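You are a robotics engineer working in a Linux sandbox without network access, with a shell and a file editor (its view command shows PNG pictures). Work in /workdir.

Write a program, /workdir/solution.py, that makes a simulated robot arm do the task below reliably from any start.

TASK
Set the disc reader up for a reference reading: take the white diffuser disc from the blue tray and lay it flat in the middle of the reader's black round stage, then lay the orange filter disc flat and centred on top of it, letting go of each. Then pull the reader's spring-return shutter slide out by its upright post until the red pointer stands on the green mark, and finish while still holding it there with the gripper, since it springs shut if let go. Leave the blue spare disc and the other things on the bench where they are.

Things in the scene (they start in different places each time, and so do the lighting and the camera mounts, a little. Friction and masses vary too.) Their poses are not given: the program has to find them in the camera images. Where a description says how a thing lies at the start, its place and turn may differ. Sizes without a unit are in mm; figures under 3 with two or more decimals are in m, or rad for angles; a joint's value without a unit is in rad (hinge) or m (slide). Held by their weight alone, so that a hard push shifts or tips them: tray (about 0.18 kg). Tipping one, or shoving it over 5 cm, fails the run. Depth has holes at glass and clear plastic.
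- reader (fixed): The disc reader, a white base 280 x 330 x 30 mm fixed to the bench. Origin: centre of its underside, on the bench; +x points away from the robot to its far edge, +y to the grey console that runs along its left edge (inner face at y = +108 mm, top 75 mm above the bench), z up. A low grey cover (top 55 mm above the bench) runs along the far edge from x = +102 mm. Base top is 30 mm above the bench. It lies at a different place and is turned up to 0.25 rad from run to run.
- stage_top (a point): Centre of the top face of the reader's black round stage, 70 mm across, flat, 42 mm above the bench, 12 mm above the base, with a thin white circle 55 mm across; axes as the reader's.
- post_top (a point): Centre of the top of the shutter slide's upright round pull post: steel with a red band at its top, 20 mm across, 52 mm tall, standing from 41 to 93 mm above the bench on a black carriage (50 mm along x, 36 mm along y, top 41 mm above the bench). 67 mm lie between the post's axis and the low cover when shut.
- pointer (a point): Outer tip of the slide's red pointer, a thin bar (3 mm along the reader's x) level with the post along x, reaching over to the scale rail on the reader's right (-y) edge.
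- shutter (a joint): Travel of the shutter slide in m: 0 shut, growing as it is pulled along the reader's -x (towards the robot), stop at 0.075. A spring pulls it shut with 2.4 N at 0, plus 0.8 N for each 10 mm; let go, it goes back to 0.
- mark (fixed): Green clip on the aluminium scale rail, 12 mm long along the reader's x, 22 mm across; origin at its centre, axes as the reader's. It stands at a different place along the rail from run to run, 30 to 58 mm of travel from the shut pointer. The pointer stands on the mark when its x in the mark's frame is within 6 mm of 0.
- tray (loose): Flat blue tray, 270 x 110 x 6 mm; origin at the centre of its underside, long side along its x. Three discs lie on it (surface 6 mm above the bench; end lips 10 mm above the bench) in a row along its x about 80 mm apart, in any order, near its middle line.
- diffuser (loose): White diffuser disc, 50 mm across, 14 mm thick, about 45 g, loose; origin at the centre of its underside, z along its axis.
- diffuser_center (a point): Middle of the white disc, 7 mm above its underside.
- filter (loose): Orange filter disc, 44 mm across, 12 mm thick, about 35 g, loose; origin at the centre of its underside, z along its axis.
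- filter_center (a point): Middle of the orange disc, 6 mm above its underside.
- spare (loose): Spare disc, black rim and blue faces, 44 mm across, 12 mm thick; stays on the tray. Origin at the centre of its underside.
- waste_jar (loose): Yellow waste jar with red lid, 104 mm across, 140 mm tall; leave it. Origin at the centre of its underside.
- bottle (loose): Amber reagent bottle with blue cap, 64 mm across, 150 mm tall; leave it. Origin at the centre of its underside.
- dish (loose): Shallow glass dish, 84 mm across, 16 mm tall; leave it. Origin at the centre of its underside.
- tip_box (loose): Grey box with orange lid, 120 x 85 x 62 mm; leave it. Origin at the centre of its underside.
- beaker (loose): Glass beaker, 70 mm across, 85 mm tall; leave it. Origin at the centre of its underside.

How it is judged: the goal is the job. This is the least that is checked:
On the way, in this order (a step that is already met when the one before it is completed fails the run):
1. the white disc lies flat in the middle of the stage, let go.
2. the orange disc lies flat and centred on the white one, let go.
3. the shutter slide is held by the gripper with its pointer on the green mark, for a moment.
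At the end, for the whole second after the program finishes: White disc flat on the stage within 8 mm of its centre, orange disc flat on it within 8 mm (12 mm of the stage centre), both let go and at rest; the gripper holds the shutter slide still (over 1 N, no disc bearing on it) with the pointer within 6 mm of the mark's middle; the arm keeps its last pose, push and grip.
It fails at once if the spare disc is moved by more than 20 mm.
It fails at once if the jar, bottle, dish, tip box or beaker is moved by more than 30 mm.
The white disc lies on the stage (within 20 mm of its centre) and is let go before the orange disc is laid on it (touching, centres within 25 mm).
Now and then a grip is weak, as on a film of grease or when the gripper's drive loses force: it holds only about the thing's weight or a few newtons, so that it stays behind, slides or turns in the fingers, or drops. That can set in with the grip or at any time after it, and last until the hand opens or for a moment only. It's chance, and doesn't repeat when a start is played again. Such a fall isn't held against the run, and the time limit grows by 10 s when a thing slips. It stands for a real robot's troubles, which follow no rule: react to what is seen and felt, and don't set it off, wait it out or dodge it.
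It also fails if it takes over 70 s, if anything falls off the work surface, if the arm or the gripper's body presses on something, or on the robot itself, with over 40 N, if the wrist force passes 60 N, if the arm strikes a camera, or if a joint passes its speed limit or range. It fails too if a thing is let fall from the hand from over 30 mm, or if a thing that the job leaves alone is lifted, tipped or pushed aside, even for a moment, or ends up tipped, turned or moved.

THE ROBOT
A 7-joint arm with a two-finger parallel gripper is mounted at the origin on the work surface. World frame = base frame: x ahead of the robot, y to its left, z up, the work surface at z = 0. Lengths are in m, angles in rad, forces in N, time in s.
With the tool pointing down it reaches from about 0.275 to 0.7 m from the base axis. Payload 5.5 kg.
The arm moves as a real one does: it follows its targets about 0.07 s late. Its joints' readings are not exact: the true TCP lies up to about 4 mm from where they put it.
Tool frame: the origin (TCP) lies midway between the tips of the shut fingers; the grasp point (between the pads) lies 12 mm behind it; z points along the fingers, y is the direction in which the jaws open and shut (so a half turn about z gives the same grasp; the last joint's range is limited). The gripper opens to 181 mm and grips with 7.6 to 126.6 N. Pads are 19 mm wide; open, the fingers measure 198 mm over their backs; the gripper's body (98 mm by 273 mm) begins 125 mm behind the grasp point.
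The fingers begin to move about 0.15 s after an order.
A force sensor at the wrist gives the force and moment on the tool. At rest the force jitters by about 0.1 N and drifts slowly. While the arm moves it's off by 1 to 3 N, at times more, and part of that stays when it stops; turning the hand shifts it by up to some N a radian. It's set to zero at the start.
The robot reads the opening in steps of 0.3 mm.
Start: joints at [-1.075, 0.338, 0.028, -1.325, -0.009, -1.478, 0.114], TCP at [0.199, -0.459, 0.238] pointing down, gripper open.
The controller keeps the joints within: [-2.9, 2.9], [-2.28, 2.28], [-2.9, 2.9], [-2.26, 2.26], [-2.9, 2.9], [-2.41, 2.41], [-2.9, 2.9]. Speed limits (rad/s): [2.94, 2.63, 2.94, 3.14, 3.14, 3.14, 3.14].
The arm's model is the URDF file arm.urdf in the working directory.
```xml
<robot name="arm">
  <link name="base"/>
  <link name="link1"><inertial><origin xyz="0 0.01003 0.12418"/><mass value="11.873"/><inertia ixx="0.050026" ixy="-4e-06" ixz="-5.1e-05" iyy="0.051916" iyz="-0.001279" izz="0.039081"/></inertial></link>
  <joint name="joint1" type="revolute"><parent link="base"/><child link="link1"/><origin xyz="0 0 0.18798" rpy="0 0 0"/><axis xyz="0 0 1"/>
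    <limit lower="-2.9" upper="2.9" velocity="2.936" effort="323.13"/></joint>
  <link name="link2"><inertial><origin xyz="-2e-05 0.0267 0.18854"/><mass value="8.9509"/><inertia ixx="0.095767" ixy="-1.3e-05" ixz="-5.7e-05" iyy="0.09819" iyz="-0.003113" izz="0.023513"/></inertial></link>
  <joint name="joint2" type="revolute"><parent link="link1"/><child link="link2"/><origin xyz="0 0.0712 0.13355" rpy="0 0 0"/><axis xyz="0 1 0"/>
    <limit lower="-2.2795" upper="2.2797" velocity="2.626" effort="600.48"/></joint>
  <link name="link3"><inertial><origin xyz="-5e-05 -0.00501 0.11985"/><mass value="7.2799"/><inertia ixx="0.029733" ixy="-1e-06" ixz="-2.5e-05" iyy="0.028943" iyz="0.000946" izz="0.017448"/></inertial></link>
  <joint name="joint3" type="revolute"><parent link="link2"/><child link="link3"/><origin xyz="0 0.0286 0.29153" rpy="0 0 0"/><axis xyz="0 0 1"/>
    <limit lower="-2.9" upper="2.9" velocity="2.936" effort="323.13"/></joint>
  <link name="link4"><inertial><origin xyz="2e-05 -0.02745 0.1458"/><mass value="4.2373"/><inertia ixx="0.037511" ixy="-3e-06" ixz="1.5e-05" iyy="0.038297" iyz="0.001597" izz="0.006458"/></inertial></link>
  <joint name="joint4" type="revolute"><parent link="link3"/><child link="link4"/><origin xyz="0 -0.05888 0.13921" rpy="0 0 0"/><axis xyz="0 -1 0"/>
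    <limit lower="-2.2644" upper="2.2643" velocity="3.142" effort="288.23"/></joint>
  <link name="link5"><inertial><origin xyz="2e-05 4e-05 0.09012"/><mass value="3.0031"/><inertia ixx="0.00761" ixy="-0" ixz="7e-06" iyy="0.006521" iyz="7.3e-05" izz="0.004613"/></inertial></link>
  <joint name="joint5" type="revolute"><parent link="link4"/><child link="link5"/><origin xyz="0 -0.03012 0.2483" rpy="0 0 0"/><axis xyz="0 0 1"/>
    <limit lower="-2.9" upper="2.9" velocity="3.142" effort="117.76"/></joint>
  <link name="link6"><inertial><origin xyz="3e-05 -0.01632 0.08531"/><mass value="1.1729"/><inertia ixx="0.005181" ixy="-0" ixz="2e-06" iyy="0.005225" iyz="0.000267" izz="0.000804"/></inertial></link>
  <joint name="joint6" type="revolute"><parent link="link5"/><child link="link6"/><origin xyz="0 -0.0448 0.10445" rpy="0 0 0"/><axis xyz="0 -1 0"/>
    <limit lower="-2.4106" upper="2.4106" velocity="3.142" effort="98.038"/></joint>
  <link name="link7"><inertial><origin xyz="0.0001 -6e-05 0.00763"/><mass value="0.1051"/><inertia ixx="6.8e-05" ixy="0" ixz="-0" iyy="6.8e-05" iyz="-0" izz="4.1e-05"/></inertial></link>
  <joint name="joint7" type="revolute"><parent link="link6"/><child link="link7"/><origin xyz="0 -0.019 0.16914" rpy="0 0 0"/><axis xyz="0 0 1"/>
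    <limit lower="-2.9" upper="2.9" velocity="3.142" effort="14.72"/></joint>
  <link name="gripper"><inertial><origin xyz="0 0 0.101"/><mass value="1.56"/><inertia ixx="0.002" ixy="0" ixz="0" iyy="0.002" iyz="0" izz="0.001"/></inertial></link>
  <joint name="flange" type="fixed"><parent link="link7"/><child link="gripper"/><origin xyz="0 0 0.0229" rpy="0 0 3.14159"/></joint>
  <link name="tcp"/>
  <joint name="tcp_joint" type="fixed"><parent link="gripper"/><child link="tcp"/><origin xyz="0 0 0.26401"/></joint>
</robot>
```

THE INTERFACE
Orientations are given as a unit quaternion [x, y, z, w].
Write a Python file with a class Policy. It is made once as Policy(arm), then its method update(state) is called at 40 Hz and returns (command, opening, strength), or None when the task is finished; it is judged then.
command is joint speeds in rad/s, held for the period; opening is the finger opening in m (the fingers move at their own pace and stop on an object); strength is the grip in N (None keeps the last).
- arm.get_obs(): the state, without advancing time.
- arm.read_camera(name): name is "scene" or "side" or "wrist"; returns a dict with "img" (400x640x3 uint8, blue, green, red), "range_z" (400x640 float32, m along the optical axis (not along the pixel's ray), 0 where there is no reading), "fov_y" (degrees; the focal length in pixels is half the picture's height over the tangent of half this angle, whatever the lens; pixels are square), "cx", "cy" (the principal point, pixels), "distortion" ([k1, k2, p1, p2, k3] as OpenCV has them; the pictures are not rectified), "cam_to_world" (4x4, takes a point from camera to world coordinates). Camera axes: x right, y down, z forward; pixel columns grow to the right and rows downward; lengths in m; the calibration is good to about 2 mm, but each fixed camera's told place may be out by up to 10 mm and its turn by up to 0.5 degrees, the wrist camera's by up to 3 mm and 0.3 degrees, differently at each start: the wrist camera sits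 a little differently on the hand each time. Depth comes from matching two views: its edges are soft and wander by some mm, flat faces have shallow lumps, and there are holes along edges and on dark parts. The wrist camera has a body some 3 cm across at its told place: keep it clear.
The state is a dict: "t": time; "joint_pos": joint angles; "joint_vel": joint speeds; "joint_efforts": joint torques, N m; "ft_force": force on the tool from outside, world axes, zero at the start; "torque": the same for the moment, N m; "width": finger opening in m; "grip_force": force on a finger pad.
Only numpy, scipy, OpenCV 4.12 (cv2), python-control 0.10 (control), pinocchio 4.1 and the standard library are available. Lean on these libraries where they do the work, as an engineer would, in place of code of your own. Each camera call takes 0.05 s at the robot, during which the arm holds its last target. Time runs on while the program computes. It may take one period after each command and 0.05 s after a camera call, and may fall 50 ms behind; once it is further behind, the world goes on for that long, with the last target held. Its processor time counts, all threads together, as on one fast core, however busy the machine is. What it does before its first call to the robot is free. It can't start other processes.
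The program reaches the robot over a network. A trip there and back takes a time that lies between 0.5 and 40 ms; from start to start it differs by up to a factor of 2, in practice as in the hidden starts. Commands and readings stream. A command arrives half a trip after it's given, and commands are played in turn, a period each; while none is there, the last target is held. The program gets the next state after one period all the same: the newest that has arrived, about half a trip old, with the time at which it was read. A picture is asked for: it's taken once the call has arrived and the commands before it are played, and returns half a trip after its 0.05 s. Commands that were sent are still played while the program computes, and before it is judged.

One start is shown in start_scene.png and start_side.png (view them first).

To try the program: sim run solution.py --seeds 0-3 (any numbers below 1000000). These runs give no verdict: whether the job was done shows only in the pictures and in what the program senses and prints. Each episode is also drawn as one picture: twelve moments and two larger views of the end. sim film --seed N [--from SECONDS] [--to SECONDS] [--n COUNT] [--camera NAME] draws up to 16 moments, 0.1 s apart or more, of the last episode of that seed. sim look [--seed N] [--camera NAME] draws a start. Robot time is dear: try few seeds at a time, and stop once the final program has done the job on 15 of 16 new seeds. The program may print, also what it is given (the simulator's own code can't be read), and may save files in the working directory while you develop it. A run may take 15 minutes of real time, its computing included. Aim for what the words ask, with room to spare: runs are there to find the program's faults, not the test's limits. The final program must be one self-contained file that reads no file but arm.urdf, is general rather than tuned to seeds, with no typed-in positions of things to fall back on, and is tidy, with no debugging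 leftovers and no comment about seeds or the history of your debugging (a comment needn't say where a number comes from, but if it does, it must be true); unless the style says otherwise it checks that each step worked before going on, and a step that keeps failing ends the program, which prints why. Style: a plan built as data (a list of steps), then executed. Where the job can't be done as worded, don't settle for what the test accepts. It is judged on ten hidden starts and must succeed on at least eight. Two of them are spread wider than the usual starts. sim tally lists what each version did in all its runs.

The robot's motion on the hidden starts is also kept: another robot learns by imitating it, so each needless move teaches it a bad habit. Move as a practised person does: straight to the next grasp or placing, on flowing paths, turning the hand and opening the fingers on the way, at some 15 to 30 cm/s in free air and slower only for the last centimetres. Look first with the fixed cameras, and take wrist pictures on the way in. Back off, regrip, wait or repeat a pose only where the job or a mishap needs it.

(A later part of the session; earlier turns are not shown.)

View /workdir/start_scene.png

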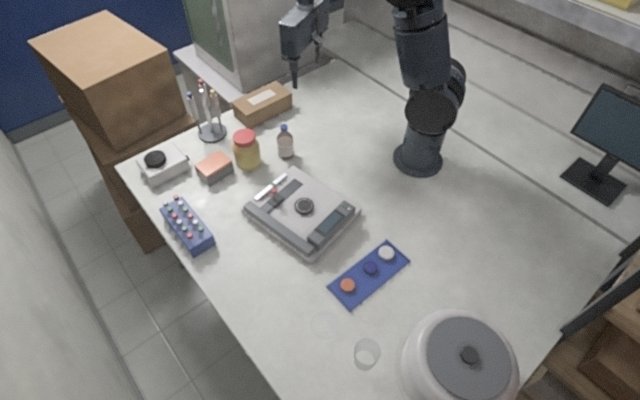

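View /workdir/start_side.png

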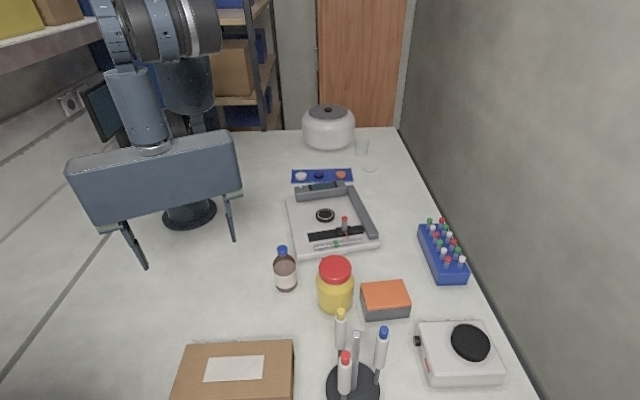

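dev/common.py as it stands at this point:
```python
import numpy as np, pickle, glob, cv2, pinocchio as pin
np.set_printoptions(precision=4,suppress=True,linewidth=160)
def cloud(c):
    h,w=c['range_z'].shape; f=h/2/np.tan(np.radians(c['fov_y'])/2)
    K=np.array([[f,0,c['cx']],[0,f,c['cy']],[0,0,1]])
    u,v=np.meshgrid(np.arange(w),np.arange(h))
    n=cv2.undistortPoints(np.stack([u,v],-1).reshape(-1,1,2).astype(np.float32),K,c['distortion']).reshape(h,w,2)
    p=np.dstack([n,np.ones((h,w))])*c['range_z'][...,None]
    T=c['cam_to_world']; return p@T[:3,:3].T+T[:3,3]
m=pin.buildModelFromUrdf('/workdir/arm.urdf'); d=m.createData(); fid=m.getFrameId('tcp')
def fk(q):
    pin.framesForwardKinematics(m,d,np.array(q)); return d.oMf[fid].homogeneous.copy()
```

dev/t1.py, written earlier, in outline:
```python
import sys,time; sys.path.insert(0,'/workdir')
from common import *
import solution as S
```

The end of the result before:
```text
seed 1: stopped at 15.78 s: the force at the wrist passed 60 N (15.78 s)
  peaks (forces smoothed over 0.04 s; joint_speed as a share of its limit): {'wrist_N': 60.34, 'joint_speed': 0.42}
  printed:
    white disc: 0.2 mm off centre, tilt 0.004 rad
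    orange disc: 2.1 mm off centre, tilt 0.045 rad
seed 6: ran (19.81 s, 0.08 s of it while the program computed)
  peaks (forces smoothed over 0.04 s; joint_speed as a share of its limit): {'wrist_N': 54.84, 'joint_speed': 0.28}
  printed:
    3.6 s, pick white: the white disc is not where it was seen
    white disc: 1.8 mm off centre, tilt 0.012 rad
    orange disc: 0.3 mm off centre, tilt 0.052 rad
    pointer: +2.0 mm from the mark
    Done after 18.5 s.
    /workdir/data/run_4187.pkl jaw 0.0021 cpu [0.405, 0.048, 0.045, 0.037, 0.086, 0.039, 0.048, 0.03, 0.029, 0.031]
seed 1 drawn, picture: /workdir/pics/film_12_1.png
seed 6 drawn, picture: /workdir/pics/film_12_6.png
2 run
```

```bash
cd /workdir; cat > dev/lg.py <<'E'
from common import *
import sys
log,pics=pickle.load(open(sys.argv[1],'rb'))
a,b=float(sys.argv[2]),float(sys.argv[3]); k=int(sys.argv[4]) if len(sys.argv)>4 else 1
for st,p,y,o,c in log[::k]:
    if a<=st['t']<=b: m_=fk(st['joint_pos'])[:3,3]; print('%.3f'%st['t'],m_,((p-m_)*1e3).round(1),'%.2f'%y,st['ft_force'].round(1),'%.3f %.4f %.1f'%(o,st['width'],st['grip_force']))
ims=[cv2.putText(f['img'].copy(),'%s %.1f'%(n,t),(5,390),0,1,(0,255,255),2) for n,t,f in pics]
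while len(ims)%3: ims.append(ims[0]*0)
cv2.imwrite('dev/a.png',np.vstack([np.hstack(ims[i:i+3]) for i in range(0,len(ims),3)]))
E
python dev/lg.py data/run_4187.pkl 16.2 19
```

View /workdir/dev/a.png

```text
16.217 [ 0.5267 -0.1294  0.1456] [  7.5 -27.6  -2.4] -1.63 [ 1.1 -0.   3.8] 0.050 0.0506 0.0
16.242 [ 0.529  -0.1343  0.1471] [  7.4 -28.5  -4. ] -1.63 [ 1.  -0.2  2.1] 0.050 0.0503 0.0
16.267 [ 0.5313 -0.1398  0.1479] [  7.4 -28.6  -4.8] -1.63 [ 1.7 -0.6  1. ] 0.050 0.0503 0.0
16.292 [ 0.5335 -0.1457  0.1481] [  7.3 -28.1  -5. ] -1.63 [ 0.7 -1.8  0.5] 0.050 0.0500 0.0
16.317 [ 0.5357 -0.1518  0.1479] [  7.1 -27.   -4.8] -1.63 [ 1.5 -2.3 -0.1] 0.050 0.0500 0.0
16.342 [ 0.5379 -0.1579  0.1474] [  6.7 -25.3  -4.3] -1.63 [ 1.4 -1.9 -0.3] 0.050 0.0500 0.0
16.367 [ 0.5399 -0.1638  0.1467] [  6.1 -23.2  -3.7] -1.63 [ 2.  -2.2  0.1] 0.050 0.0500 0.0
16.392 [ 0.5419 -0.1695  0.1459] [  5.5 -21.   -3.8] -1.63 [ 2.4 -2.9  0.3] 0.050 0.0500 0.0
16.417 [ 0.5437 -0.1746  0.145 ] [  5.  -19.   -4.8] -1.63 [ 2.9 -2.  -0.4] 0.050 0.0500 0.0
16.442 [ 0.5454 -0.1794  0.1441] [  4.4 -17.   -6.5] -1.63 [ 2.4 -1.7  0.7] 0.050 0.0500 0.0
16.467 [ 0.547  -0.1836  0.1432] [  3.6 -15.   -8.4] -1.63 [ 2.2 -2.   0.4] 0.050 0.0500 0.0
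16.492 [ 0.5487 -0.1874  0.1418] [  2.6 -12.9 -10. ] -1.63 [ 2.4 -1.7  1. ] 0.050 0.0500 0.0
16.517 [ 0.5498 -0.1906  0.1401] [  2.  -11.  -11.1] -1.63 [ 3.4 -2.3  1.8] 0.050 0.0500 0.0
16.542 [ 0.55   -0.1931  0.1379] [  2.4  -9.9 -11.9] -1.63 [ 1.8 -2.6  1.6] 0.050 0.0500 0.0
16.633 [ 0.5508 -0.1987  0.1289] [ 2.2 -5.8 -6.6] -1.63 [ 2.6 -3.4 -1.9] 0.050 0.0500 0.0
16.658 [ 0.5511 -0.1991  0.1279] [ 2.4 -6.7 -9.3] -1.63 [ 1.1 -1.5 -0.7] 0.050 0.0500 0.0
16.683 [ 0.552  -0.1997  0.1271] [  1.9  -7.4 -12.2] -1.63 [ 0.1 -0.6  0.2] 0.050 0.0500 0.0
16.708 [ 0.5538 -0.2007  0.1262] [  0.5  -7.4 -14.9] -1.63 [ 0.9 -0.6  1.3] 0.050 0.0500 0.0
16.733 [ 0.5561 -0.202   0.125 ] [ -1.6  -6.9 -17.1] -1.63 [ 2.4 -1.1  1.6] 0.050 0.0500 0.0
16.758 [ 0.5581 -0.2034  0.123 ] [ -3.3  -6.1 -18.4] -1.63 [ 2.7 -1.4  1.5] 0.050 0.0500 0.0
16.783 [ 0.5593 -0.2047  0.1202] [ -4.4  -5.3 -18.8] -1.63 [ 3.  -1.7  1.5] 0.050 0.0500 0.0
16.808 [ 0.5598 -0.2059  0.1167] [ -4.8  -4.5 -18.5] -1.63 [ 2.7 -0.9  0.9] 0.050 0.0500 0.0
16.833 [ 0.5596 -0.2068  0.1127] [ -4.6  -3.8 -17.5] -1.64 [ 2.5 -0.5  0.9] 0.050 0.0500 0.0
16.858 [ 0.559  -0.2078  0.1085] [ -3.9  -3.  -16. ] -1.64 [ 2.2 -0.8  0.9] 0.050 0.0500 0.0
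16.883 [ 0.5582 -0.2085  0.1043] [ -3.1  -2.4 -14.5] -1.64 [ 1.8 -1.   0.3] 0.050 0.0500 0.0
16.908 [ 0.5574 -0.2091  0.1002] [ -2.3  -1.8 -12.9] -1.64 [ 1.6 -1.1  0.6] 0.050 0.0500 0.0
16.933 [ 0.5566 -0.2095  0.0963] [ -1.5  -1.4 -11.3] -1.64 [ 1.4 -1.6  0.3] 0.050 0.0500 0.0
16.958 [ 0.5561 -0.2097  0.0927] [-0.9 -1.1 -9.9] -1.64 [ 1.2 -1.7 -0.2] 0.050 0.0500 0.0
16.983 [ 0.5556 -0.2099  0.0895] [-0.5 -1.  -8.8] -1.64 [ 1.  -1.8 -0.9] 0.050 0.0500 0.0
17.008 [ 0.5554 -0.21    0.0866] [-0.2 -0.9 -7.8] -1.64 [ 0.8 -2.5 -1.2] 0.050 0.0500 0.0
17.033 [ 0.5552 -0.2101  0.0841] [-0.1 -0.8 -7.1] -1.64 [ 1.4 -2.3 -1. ] 0.050 0.0500 0.0
17.058 [ 0.5551 -0.2101  0.0819] [-0.  -0.7 -6.5] -1.64 [ 0.7 -1.8 -0.3] 0.050 0.0500 0.0
17.083 [ 0.5552 -0.2102  0.08  ] [-0.1 -0.7 -6. ] -1.64 [ 1.2 -1.1 -0.1] 0.050 0.0500 0.0
17.108 [ 0.5553 -0.2102  0.0783] [-0.2 -0.7 -5.6] -1.64 [ 1.4 -1.   0.4] 0.050 0.0500 0.0
17.133 [ 0.5553 -0.2103  0.0767] [-0.2 -0.6 -5.1] -1.64 [ 1.4 -0.9 -0.2] 0.050 0.0500 0.0
17.158 [ 0.5555 -0.2104  0.0754] [-0.3 -0.5 -4.8] -1.64 [ 1.4 -1.  -0.3] 0.050 0.0500 0.0
17.183 [ 0.5556 -0.2104  0.0741] [-0.4 -0.5 -4.4] -1.64 [ 1.2 -1.1 -0.1] 0.050 0.0500 0.0
17.208 [ 0.5556 -0.2105  0.073 ] [-0.5 -0.4 -3.9] -1.64 [ 1.  -1.3 -0.3] 0.050 0.0500 0.0
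17.233 [ 0.5557 -0.2105  0.072 ] [-0.5 -0.4 -3.4] -1.64 [ 1.3 -1.1 -0.2] 0.050 0.0500 0.0
17.258 [ 0.5557 -0.2106  0.0711] [-0.6 -0.3 -2.9] -1.64 [ 1.3 -0.9 -0.1] 0.050 0.0500 0.0
17.283 [ 0.5557 -0.2105  0.0703] [-0.6 -0.3 -2.3] -1.64 [ 1.  -1.2 -0.2] 0.050 0.0500 0.0
17.308 [ 0.5557 -0.2106  0.0696] [-0.6 -0.3 -1.8] -1.64 [ 1.3 -0.9 -0.3] 0.050 0.0500 0.0
17.333 [ 0.5557 -0.2106  0.0691] [-0.6 -0.3 -1.3] -1.64 [ 1.2 -0.8 -0.8] 0.000 0.0500 0.0
17.358 [ 0.5556 -0.2106  0.0687] [-0.5 -0.3 -0.9] -1.64 [ 1.2 -1.  -0.3] 0.000 0.0500 0.0
17.383 [ 0.5556 -0.2106  0.0685] [-0.5 -0.3 -0.7] -1.64 [ 1.5 -0.9 -0.3] 0.000 0.0500 0.0
17.408 [ 0.5557 -0.2106  0.0684] [-0.5 -0.2 -0.5] -1.64 [ 1.6 -0.9 -0.3] 0.000 0.0500 0.0
17.433 [ 0.5557 -0.2107  0.0684] [-0.6 -0.2 -0.5] -1.64 [ 1.7 -1.  -0.1] 0.000 0.0500 0.0
17.458 [ 0.5557 -0.2107  0.0684] [-0.6 -0.2 -0.5] -1.64 [ 1.7 -1.1  0.2] 0.000 0.0500 0.0
17.483 [ 0.5557 -0.2107  0.0684] [-0.6 -0.2 -0.5] -1.64 [ 1.6 -1.1  0. ] 0.000 0.0500 0.0
17.508 [ 0.5558 -0.2107  0.0684] [-0.6 -0.2 -0.5] -1.64 [ 1.7 -1.1  0.1] 0.000 0.0492 0.0
17.533 [ 0.5557 -0.2107  0.0684] [-0.6 -0.2 -0.5] -1.64 [ 1.7 -1.   0.1] 0.000 0.0464 0.0
17.558 [ 0.5557 -0.2107  0.0684] [-0.6 -0.2 -0.5] -1.64 [ 1.6 -1.   0.1] 0.000 0.0427 0.0
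17.583 [ 0.5557 -0.2107  0.0684] [-0.6 -0.2 -0.5] -1.64 [ 1.8 -0.9 -0.1] 0.000 0.0382 0.0
17.608 [ 0.5557 -0.2108  0.0684] [-0.6 -0.1 -0.5] -1.64 [ 1.5 -1.2 -0. ] 0.000 0.0332 0.0
17.633 [ 0.5556 -0.2109  0.0684] [-0.5  0.  -0.5] -1.64 [ 1.5 -1.  -0.1] 0.000 0.0281 0.0
17.658 [ 0.5556 -0.211   0.0684] [-0.5  0.1 -0.5] -1.64 [ 1.4 -1.1 -0. ] 0.000 0.0228 0.0
17.683 [ 0.5556 -0.211   0.0684] [-0.8  0.1 -0.5] -1.64 [ 1.9 -0.3 -0.2] 0.000 0.0194 30.1
17.708 [ 0.5556 -0.211   0.0684] [-1.8  0.2 -0.5] -1.64 [2.2 0.5 0.2] 0.000 0.0197 30.6
17.733 [ 0.5556 -0.211   0.0684] [-3.4  0.3 -0.5] -1.64 [2.3 0.8 0.2] 0.000 0.0197 29.9
17.758 [ 0.5556 -0.211   0.0683] [-5.7  0.5 -0.5] -1.64 [2.5 1.8 7.4] 0.000 0.0197 30.0
17.783 [ 0.5556 -0.2111  0.0681] [-8.3  0.7 -0.3] -1.64 [ 4.2  4.2 35.5] 0.000 0.0197 30.0
17.808 [ 0.5554 -0.2112  0.0678] [-10.7   1.    0.1] -1.64 [ 6.9  5.7 56.9] 0.000 0.0197 30.0
17.833 [ 0.5548 -0.2112  0.0673] [-12.4   1.2   0.5] -1.64 [ 7.   4.9 55.4] 0.000 0.0197 30.0
17.858 [ 0.5535 -0.2111  0.067 ] [-13.2   1.3   0.8] -1.64 [ 7.9  4.2 56.1] 0.000 0.0197 30.0
17.883 [ 0.5513 -0.211   0.0667] [-13.1   1.3   1.2] -1.64 [ 7.5  2.9 56.2] 0.000 0.0197 30.0
17.908 [ 0.5487 -0.2108  0.0665] [-12.3   1.2   1.4] -1.64 [ 6.   1.3 56.2] 0.000 0.0197 30.0
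17.933 [ 0.5458 -0.2107  0.0666] [-11.2   1.2   1.3] -1.64 [ 6.2  2.3 50.7] 0.000 0.0197 30.0
17.958 [ 0.543  -0.2105  0.0666] [-10.    1.1   1.2] -1.64 [ 5.9  3.5 36.6] 0.000 0.0197 30.0
17.983 [ 0.5403 -0.2104  0.0668] [-8.6  1.1  1.1] -1.64 [ 5.8  3.4 22.8] 0.000 0.0197 30.0
18.008 [ 0.5379 -0.2102  0.0668] [-7.4  1.   1.1] -1.64 [ 5.7  2.2 16.2] 0.000 0.0197 30.0
18.033 [ 0.5357 -0.2101  0.0668] [-6.3  0.9  1. ] -1.64 [ 5.8  2.  15.7] 0.000 0.0197 30.0
18.058 [ 0.5339 -0.2099  0.0668] [-5.4  0.9  1. ] -1.64 [ 5.9  2.2 17. ] 0.000 0.0197 30.0
18.083 [ 0.5324 -0.2098  0.0668] [-4.6  0.8  1. ] -1.64 [ 6.   2.5 16.5] 0.000 0.0197 30.0
18.108 [ 0.5312 -0.2098  0.0668] [-3.9  0.8  1. ] -1.64 [ 6.2  2.9 16. ] 0.000 0.0197 30.0
18.133 [ 0.5301 -0.2097  0.0668] [-3.3  0.8  1. ] -1.64 [ 6.6  3.6 16.7] 0.000 0.0197 30.0
18.158 [ 0.5293 -0.2097  0.0668] [-2.6  0.7  1. ] -1.64 [ 6.5  3.5 17.5] 0.000 0.0197 30.0
18.183 [ 0.5286 -0.2096  0.0668] [-2.1  0.6  1.1] -1.64 [ 6.8  4.2 18.8] 0.000 0.0197 30.0
18.208 [ 0.5281 -0.2096  0.0668] [-1.6  0.6  1. ] -1.64 [ 6.6  4.5 19.1] 0.000 0.0197 30.0
18.233 [ 0.5277 -0.2096  0.0668] [-1.2  0.6  1.1] -1.64 [ 6.6  4.4 19.1] 0.000 0.0197 30.0
18.258 [ 0.5275 -0.2096  0.0668] [-1.   0.6  1.1] -1.64 [ 6.5  4.2 19.2] 0.000 0.0197 30.0
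18.283 [ 0.5274 -0.2096  0.0668] [-0.9  0.6  1.1] -1.64 [ 6.6  4.3 20.2] 0.000 0.0197 30.0
18.308 [ 0.5274 -0.2095  0.0668] [-0.9  0.6  1.1] -1.64 [ 6.3  4.5 21.7] 0.000 0.0197 30.0
18.333 [ 0.5274 -0.2095  0.0668] [-0.9  0.6  1.1] -1.64 [ 6.3  4.4 21.3] 0.000 0.0197 30.0
18.358 [ 0.5274 -0.2095  0.0668] [-0.9  0.6  1.1] -1.64 [ 6.2  4.5 21.5] 0.000 0.0197 30.0
18.383 [ 0.5274 -0.2096  0.0668] [-0.9  0.6  1. ] -1.64 [ 6.2  4.5 21.5] 0.000 0.0197 30.0
18.408 [ 0.5274 -0.2096  0.0668] [-0.9  0.6  1. ] -1.64 [ 6.2  4.4 21.4] 0.000 0.0197 30.0
18.500 [ 0.5274 -0.2096  0.0668] [-0.9  0.6  1.1] -1.64 [ 6.3  4.4 21.5] 0.000 0.0197 30.0
```

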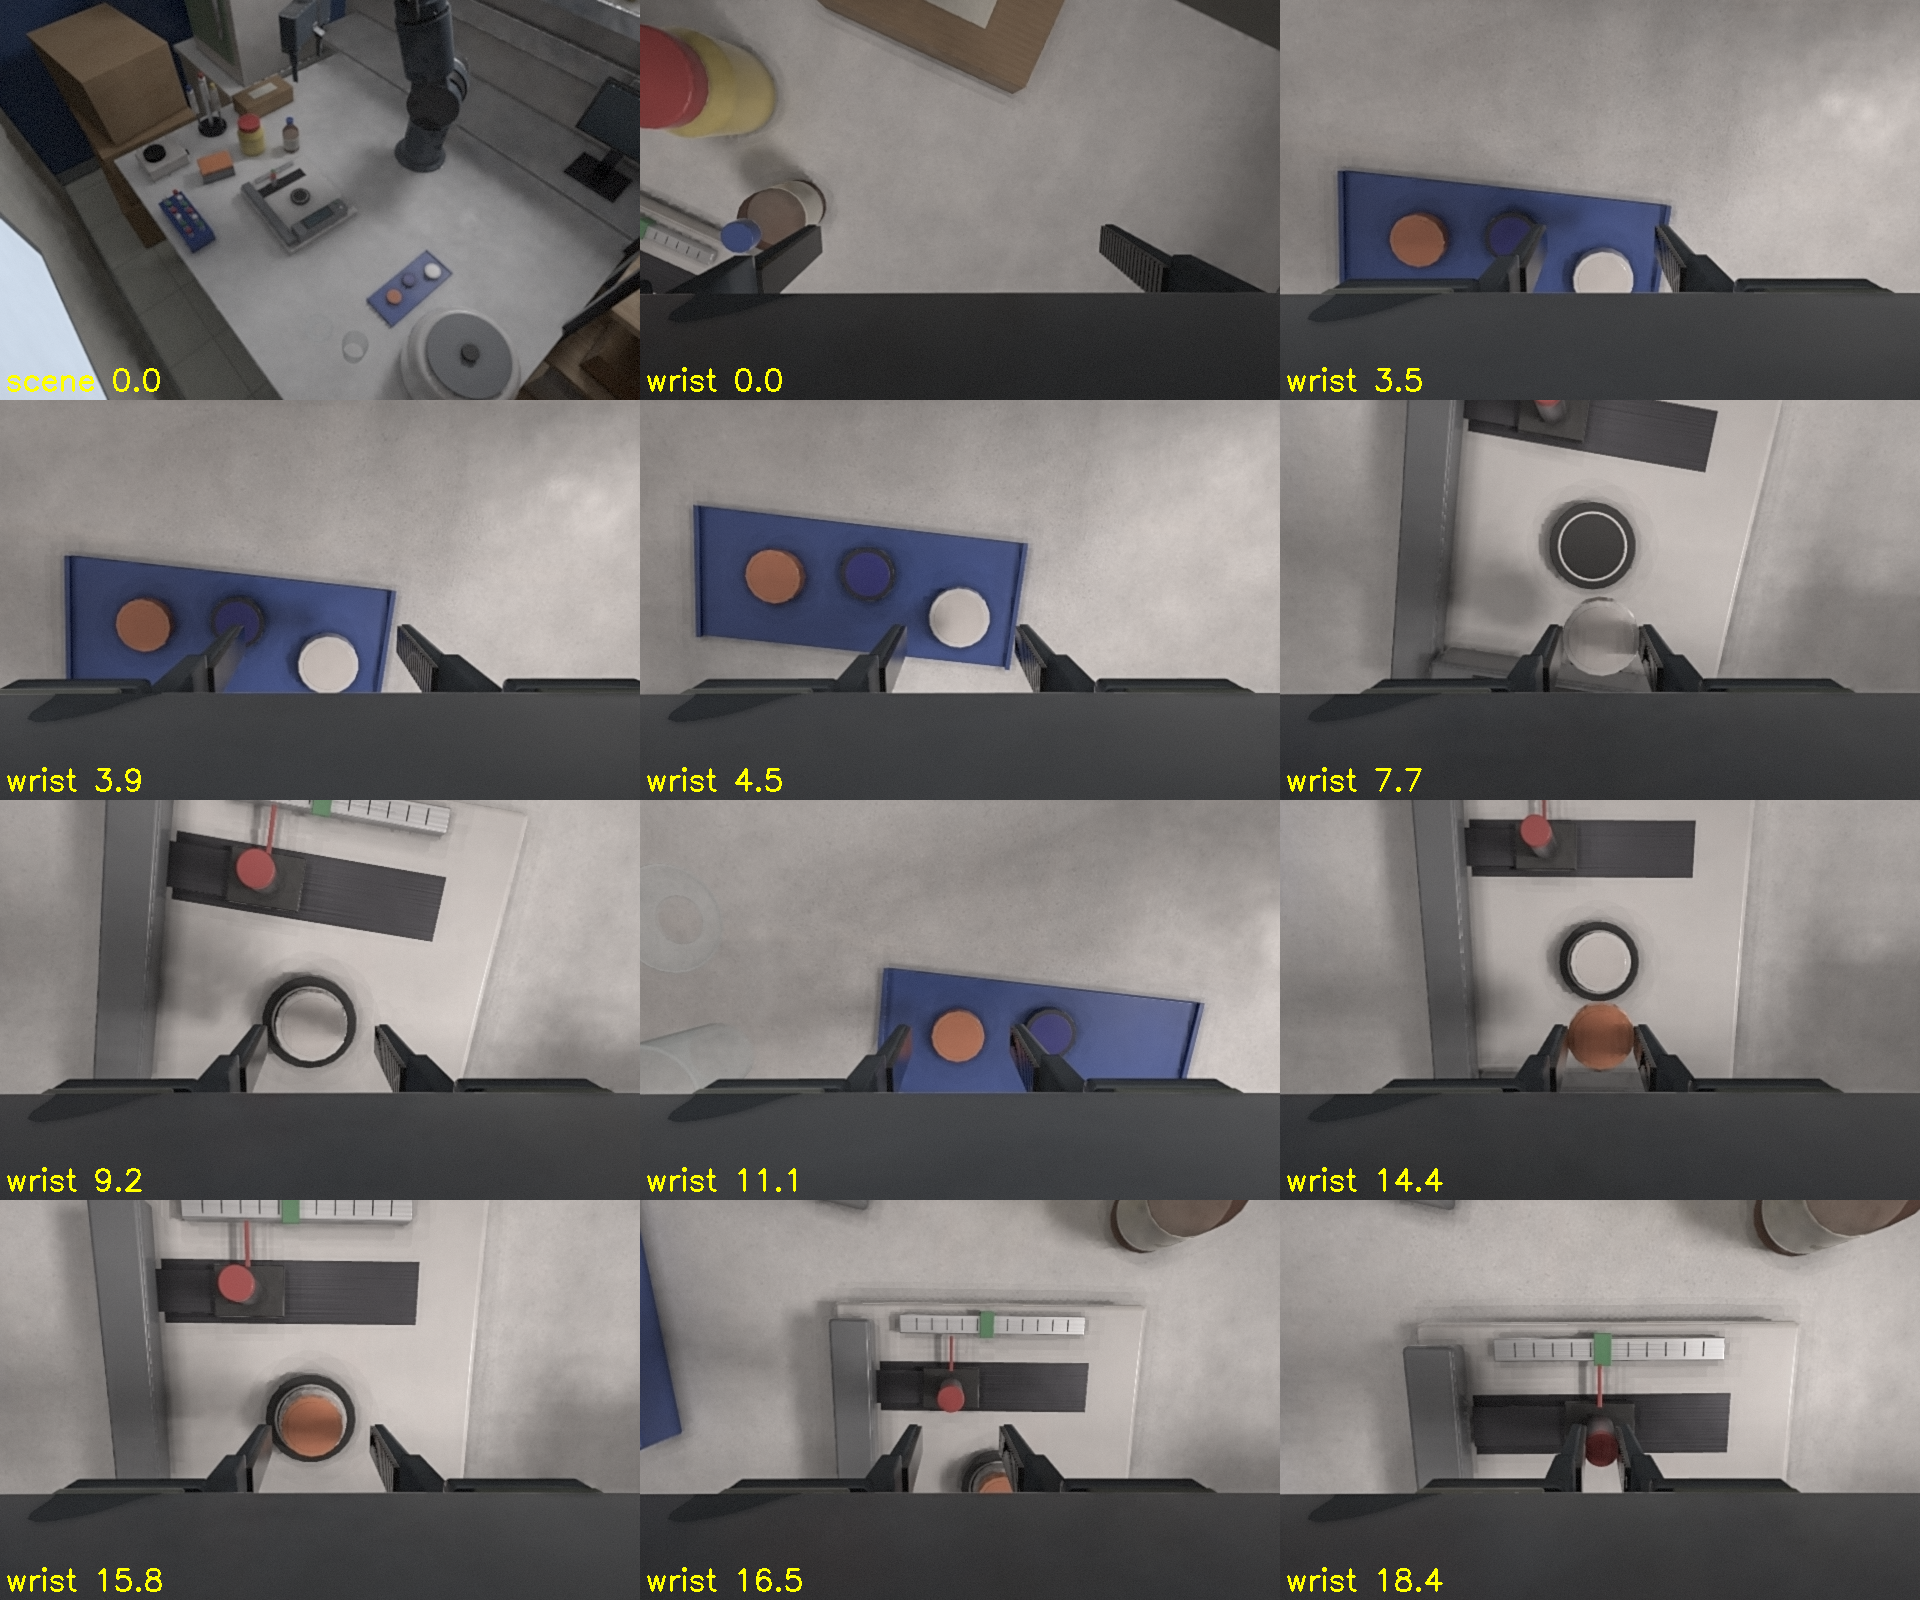

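```bash
cd /workdir; python dev/lg.py data/run_4187.pkl 5.0 6.0 2; echo; python dev/lg.py data/run_4187.pkl 8.1 9.2 ; echo; python dev/lg.py data/run_4187.pkl 14.8 15.7 2
cat > dev/t2.py <<'E'
from t1 import *
log,pics=pickle.load(open('data/run_4187.pkl','rb'))
rows=[]
for i in (4,5,6,8,9):
    c=pics[i][2]; v=V(c); z0=[0.02,None,.056,None,.068][len(rows)]
    if z0 is None: z0=np.median(v.z[230:245,315:325])
    z=cv2.applyColorMap(np.clip((v.z-z0+.012)/.016*255,0,255).astype(np.uint8),cv2.COLORMAP_TURBO)
    rows.append(cv2.resize(np.vstack([c['img'][150:300,245:395],z[150:300,245:395]]),None,fx=2.5,fy=2.5,interpolation=0))
cv2.imwrite('dev/a.png',np.hstack(rows))
E
python dev/t2.py
```

View /workdir/dev/a.png

```text
5.025 [0.3736 0.3762 0.0216] [-0.7 -0.4 -5.9] -1.48 [ 1.  -0.2 -0.1] 0.070 0.0700 0.0
5.075 [0.3735 0.3761 0.0185] [-0.6 -0.3 -4.6] -1.48 [ 1.2 -1.  -0.5] 0.070 0.0700 0.0
5.125 [0.3735 0.3761 0.016 ] [-0.7 -0.3 -3.5] -1.48 [ 1.7 -1.2 -1.1] 0.070 0.0700 0.0
5.175 [0.3734 0.3761 0.0142] [-0.6 -0.3 -2.1] -1.48 [ 1.2 -1.  -0.5] 0.070 0.0700 0.0
5.225 [0.3734 0.376  0.0129] [-0.6 -0.2 -1.1] -1.48 [ 0.6 -0.9 -0.6] 0.000 0.0700 0.0
5.275 [0.3734 0.3761 0.0124] [-0.5 -0.2 -0.5] -1.48 [ 1.1 -0.8 -0.4] 0.000 0.0700 0.0
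5.325 [0.3733 0.3762 0.0123] [-0.5 -0.3 -0.4] -1.48 [ 0.9 -0.9  0. ] 0.000 0.0700 0.0
5.375 [0.3733 0.3763 0.0123] [-0.5 -0.5 -0.4] -1.48 [ 1.  -0.7  0.1] 0.000 0.0700 0.0
5.425 [0.3732 0.3764 0.0123] [-0.4 -0.6 -0.4] -1.48 [ 0.8 -0.7  0.3] 0.000 0.0663 0.0
5.475 [0.3732 0.3765 0.0123] [-0.3 -0.6 -0.4] -1.48 [ 0.9 -0.7  0.2] 0.000 0.0582 0.0
5.525 [0.3732 0.3765 0.0123] [-0.3 -0.7 -0.1] -1.48 [ 0.9 -0.9  0.9] 0.000 0.0492 20.6
5.575 [0.3732 0.3765 0.0123] [-0.4 -0.7  2.3] -1.48 [ 0.9 -0.8  0.5] 0.000 0.0492 20.0
5.625 [0.3732 0.3765 0.0123] [-0.4 -0.7  7.1] -1.48 [ 1.  -0.9  0.4] 0.000 0.0492 20.0
5.675 [0.3726 0.3758 0.0125] [ 0.2  0.  14.2] -1.48 [ 2.3  1.3 -1. ] 0.000 0.0492 20.0
5.725 [0.3699 0.3723 0.0143] [ 2.9  3.6 19.5] -1.48 [ 0.3 -0.7 -2.8] 0.000 0.0492 20.0
5.775 [0.3681 0.3698 0.0195] [ 4.7  6.  20.8] -1.48 [-1.  -2.7 -2. ] 0.000 0.0492 20.0
5.825 [0.3688 0.3703 0.0272] [ 4.3  4.9 21.8] -1.48 [-0.1 -1.  -1.1] 0.000 0.0492 20.0
5.875 [0.3698 0.3713 0.0355] [ 3.8  1.8 24.6] -1.48 [ 1.9  0.2 -1.1] 0.000 0.0492 20.0
5.925 [0.37   0.3711 0.0445] [ 5.1 -2.5 28.3] -1.48 [ 1.2  0.4 -1.5] 0.000 0.0492 20.0
5.975 [0.3697 0.3695 0.055 ] [ 7.7 -8.1 29.7] -1.48 [ 0.4  1.5 -1.5] 0.000 0.0492 20.0

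8.108 [ 0.5196 -0.1016  0.0871] [ -4.4  -7.9 -11.7] -1.48 [ 1.6 -2.  -0. ] 0.000 0.0492 20.0
8.133 [ 0.52   -0.1046  0.0849] [ -4.8  -6.3 -12. ] -1.48 [ 1.5 -2.2  0.2] 0.000 0.0492 20.0
8.158 [ 0.52   -0.1072  0.0824] [ -4.8  -4.6 -12.1] -1.48 [ 1.7 -1.5  0.3] 0.000 0.0492 20.0
8.183 [ 0.5198 -0.1094  0.0799] [ -4.6  -2.6 -12.1] -1.48 [ 1.6 -1.7 -0. ] 0.000 0.0492 20.0
8.208 [ 0.5192 -0.1113  0.0772] [ -4.1  -0.8 -11.8] -1.48 [ 1.4 -2.1 -0.1] 0.000 0.0492 20.0
8.233 [ 0.5187 -0.1127  0.0744] [ -3.5   0.7 -11.3] -1.48 [ 1.7 -2.3 -0.8] 0.000 0.0492 20.0
8.258 [ 0.5181 -0.1136  0.0716] [ -2.9   1.6 -10.6] -1.48 [ 1.6 -1.9 -1.6] 0.000 0.0492 20.0
8.283 [ 0.5175 -0.114   0.0688] [-2.4  1.9 -9.7] -1.48 [ 0.6 -1.8 -1. ] 0.000 0.0492 20.0
8.308 [ 0.517  -0.1139  0.0661] [-1.9  1.9 -8.8] -1.48 [ 0.9 -2.  -1.2] 0.000 0.0492 20.0
8.333 [ 0.5165 -0.1138  0.0636] [-1.4  1.7 -7.9] -1.48 [ 0.9 -0.1 -0.4] 0.000 0.0492 20.0
8.358 [ 0.5161 -0.1137  0.0613] [-0.9  1.7 -7.1] -1.48 [ 0.6 -1.5 -0.6] 0.000 0.0492 20.0
8.383 [ 0.5157 -0.1136  0.0592] [-0.6  1.6 -6.3] -1.48 [ 0.2 -0.8 -1. ] 0.000 0.0492 20.0
8.408 [ 0.5155 -0.1136  0.0573] [-0.4  1.5 -5.6] -1.48 [ 0.7 -0.7 -1.2] 0.000 0.0492 20.0
8.433 [ 0.5154 -0.1135  0.0557] [-0.3  1.5 -4.9] -1.48 [ 1.2 -0.  -1. ] 0.000 0.0492 20.0
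8.458 [ 0.5154 -0.1135  0.0542] [-0.2  1.4 -4.3] -1.48 [ 0.4 -0.7 -0.7] 0.000 0.0492 20.0
8.483 [ 0.5154 -0.1134  0.0529] [-0.2  1.4 -3.7] -1.48 [ 0.9 -0.6 -0.7] 0.000 0.0492 20.0
8.508 [ 0.5154 -0.1134  0.0518] [-0.3  1.4 -3.2] -1.48 [ 0.9 -0.5 -0.9] 0.000 0.0492 20.0
8.533 [ 0.5154 -0.1134  0.0508] [-0.3  1.3 -2.5] -1.48 [ 0.9 -0.5 -0.7] 0.000 0.0492 20.0
8.558 [ 0.5154 -0.1134  0.05  ] [-0.2  1.3 -1.9] -1.48 [ 1.2 -0.4 -0.5] 0.000 0.0492 20.0
8.583 [ 0.5154 -0.1134  0.0493] [-0.2  1.3 -1.4] -1.48 [ 1.  -0.5 -0.5] 0.000 0.0492 20.0
8.608 [ 0.5154 -0.1134  0.0489] [-0.2  1.3 -1. ] -1.48 [ 0.8 -1.  -1. ] 0.070 0.0492 20.0
8.633 [ 0.5154 -0.1133  0.0485] [-0.2  1.2 -0.6] -1.48 [ 0.9 -0.7 -0.9] 0.070 0.0492 20.0
8.658 [ 0.5154 -0.1131  0.0483] [-0.3  1.1 -0.4] -1.48 [ 0.4 -0.7  2.4] 0.070 0.0492 20.0
8.683 [ 0.5155 -0.1131  0.0483] [-0.3  1.  -0.4] -1.48 [ 0.3 -1.5  4.3] 0.070 0.0492 20.0
8.708 [ 0.5155 -0.1129  0.0483] [-0.4  0.9 -0.4] -1.48 [ 0.7 -1.2  4.3] 0.070 0.0492 20.0
8.733 [ 0.5156 -0.1128  0.0483] [-0.5  0.7 -0.4] -1.48 [ 0.7 -1.4  4.1] 0.070 0.0492 20.0
8.758 [ 0.5156 -0.1127  0.0483] [-0.5  0.6 -0.4] -1.48 [ 0.7 -1.4  4.1] 0.070 0.0492 20.0
8.783 [ 0.5157 -0.1126  0.0483] [-0.6  0.5 -0.4] -1.48 [ 1.2 -1.   1.2] 0.070 0.0500 0.4
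8.808 [ 0.5157 -0.1124  0.0483] [-0.6  0.4 -0.4] -1.48 [ 1.  -0.4 -0.1] 0.070 0.0525 0.0
8.833 [ 0.5158 -0.1123  0.0483] [-0.6  0.3 -0.4] -1.48 [ 1.1 -0.7  0.3] 0.070 0.0565 0.0
8.858 [ 0.5158 -0.1123  0.0483] [-0.6  0.2 -0. ] -1.48 [ 0.8 -0.6  0.2] 0.070 0.0610 0.0
8.883 [ 0.5158 -0.1122  0.0483] [-0.7  0.1  0.9] -1.48 [ 0.8 -0.6  0.2] 0.070 0.0646 0.0
8.908 [ 0.5158 -0.1122  0.0483] [-0.6  0.1  2.5] -1.48 [ 0.9 -0.8  0.2] 0.070 0.0669 0.0
8.933 [ 0.5158 -0.1121  0.0483] [-0.7 -0.   4.8] -1.48 [ 1.  -0.7  0. ] 0.070 0.0683 0.0
8.958 [ 0.5158 -0.112   0.0483] [-0.7 -0.   7.7] -1.48 [ 1.  -0.7  0.1] 0.070 0.0688 0.0
8.983 [ 0.5157 -0.112   0.0483] [-0.6 -0.1 11.3] -1.48 [ 2.9 -0.8  0.2] 0.070 0.0694 0.0
9.008 [ 0.5145 -0.1118  0.0484] [ 0.6 -0.2 15.4] -1.48 [ 3.4 -0.4 -0.4] 0.070 0.0697 0.0
9.033 [ 0.5123 -0.1116  0.049 ] [ 2.9 -0.4 19.6] -1.48 [ 1.4 -0.7 -1.8] 0.070 0.0697 0.0
9.058 [ 0.5099 -0.1114  0.0504] [ 5.2 -0.7 22.6] -1.48 [ 0.2 -0.8 -2.6] 0.070 0.0700 0.0
9.083 [ 0.5083 -0.1113  0.053 ] [ 6.9 -0.7 24.3] -1.48 [-0.2 -0.3 -2.7] 0.070 0.0700 0.0
9.108 [ 0.5076 -0.1113  0.0565] [ 7.6 -0.8 24.6] -1.48 [-0.8 -0.2 -2.7] 0.070 0.0700 0.0
9.133 [ 0.5076 -0.1115  0.0608] [ 7.5 -0.6 23.9] -1.48 [-0.2 -0.8 -1. ] 0.070 0.0700 0.0
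9.158 [ 0.5083 -0.1116  0.0656] [ 6.8 -0.5 22.3] -1.48 [ 0.3 -0.7  0.1] 0.070 0.0700 0.0
9.183 [ 0.5093 -0.1118  0.0705] [ 5.9  0.2 20.5] -1.48 [ 1.3 -1.5  0.9] 0.064 0.0700 0.0

14.825 [ 0.5161 -0.1115  0.0893] [-0.  -0.1 -9.6] -1.63 [ 1.  -2.3 -0.6] 0.000 0.0427 20.0
14.875 [ 0.516  -0.1128  0.0837] [ 0.   1.2 -8.2] -1.63 [ 1.8 -2.2 -0.9] 0.000 0.0427 20.0
14.925 [ 0.5158 -0.1128  0.0787] [ 0.3  1.2 -6.9] -1.63 [ 1.2 -0.6 -0.7] 0.000 0.0427 20.0
14.975 [ 0.5156 -0.1127  0.0746] [ 0.5  1.1 -5.7] -1.63 [ 1.  -0.9 -0.6] 0.000 0.0427 20.0
15.025 [ 0.5155 -0.1126  0.0712] [ 0.6  1.  -4.8] -1.63 [ 0.8 -1.3 -0.1] 0.000 0.0427 20.0
15.075 [ 0.5157 -0.1126  0.0686] [ 0.3  1.  -4. ] -1.63 [ 1.7 -1.3 -0.3] 0.000 0.0427 20.0
15.125 [ 0.5159 -0.1126  0.0664] [ 0.1  1.  -3. ] -1.63 [ 1.9 -0.7 -0.4] 0.000 0.0427 20.0
15.175 [ 0.5161 -0.1126  0.0648] [-0.   1.  -1.9] -1.63 [ 1.6 -1.1 -0.6] 0.000 0.0427 20.0
15.225 [ 0.5161 -0.1125  0.0637] [-0.1  0.9 -1. ] -1.63 [ 1.8 -1.  -0.4] 0.064 0.0427 20.0
15.275 [ 0.5161 -0.1125  0.0631] [-0.1  0.9 -0.4] -1.63 [ 1.5 -1.2 -0.5] 0.064 0.0427 20.0
15.325 [ 0.5162 -0.1126  0.063 ] [-0.2  1.  -0.3] -1.63 [ 1.6 -1.2 -0.1] 0.064 0.0427 20.0
15.375 [ 0.5163 -0.1126  0.063 ] [-0.2  1.  -0.3] -1.63 [ 1.6 -1.5  0. ] 0.064 0.0427 20.0
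15.425 [ 0.5163 -0.1124  0.063 ] [-0.2  0.8 -0.3] -1.63 [ 1.7 -1.2  0.2] 0.064 0.0464 0.0
15.475 [ 0.5163 -0.1121  0.063 ] [-0.3  0.5 -0. ] -1.63 [ 1.5 -1.2  0.1] 0.064 0.0548 0.0
15.525 [ 0.5164 -0.1119  0.063 ] [-0.4  0.3  2.6] -1.63 [ 1.6 -1.3  0.2] 0.064 0.0607 0.0
15.575 [ 0.5165 -0.1118  0.063 ] [-0.4  0.2  7.8] -1.63 [ 1.4 -1.1  0.1] 0.064 0.0629 0.0
15.625 [ 0.5151 -0.1115  0.0631] [ 0.9 -0.1 15.5] -1.63 [ 3.7 -1.2 -1.1] 0.064 0.0635 0.0
15.675 [ 0.5108 -0.1111  0.0651] [ 5.3 -0.5 22.7] -1.63 [ 0.8 -0.8 -2.9] 0.064 0.0638 0.0
```

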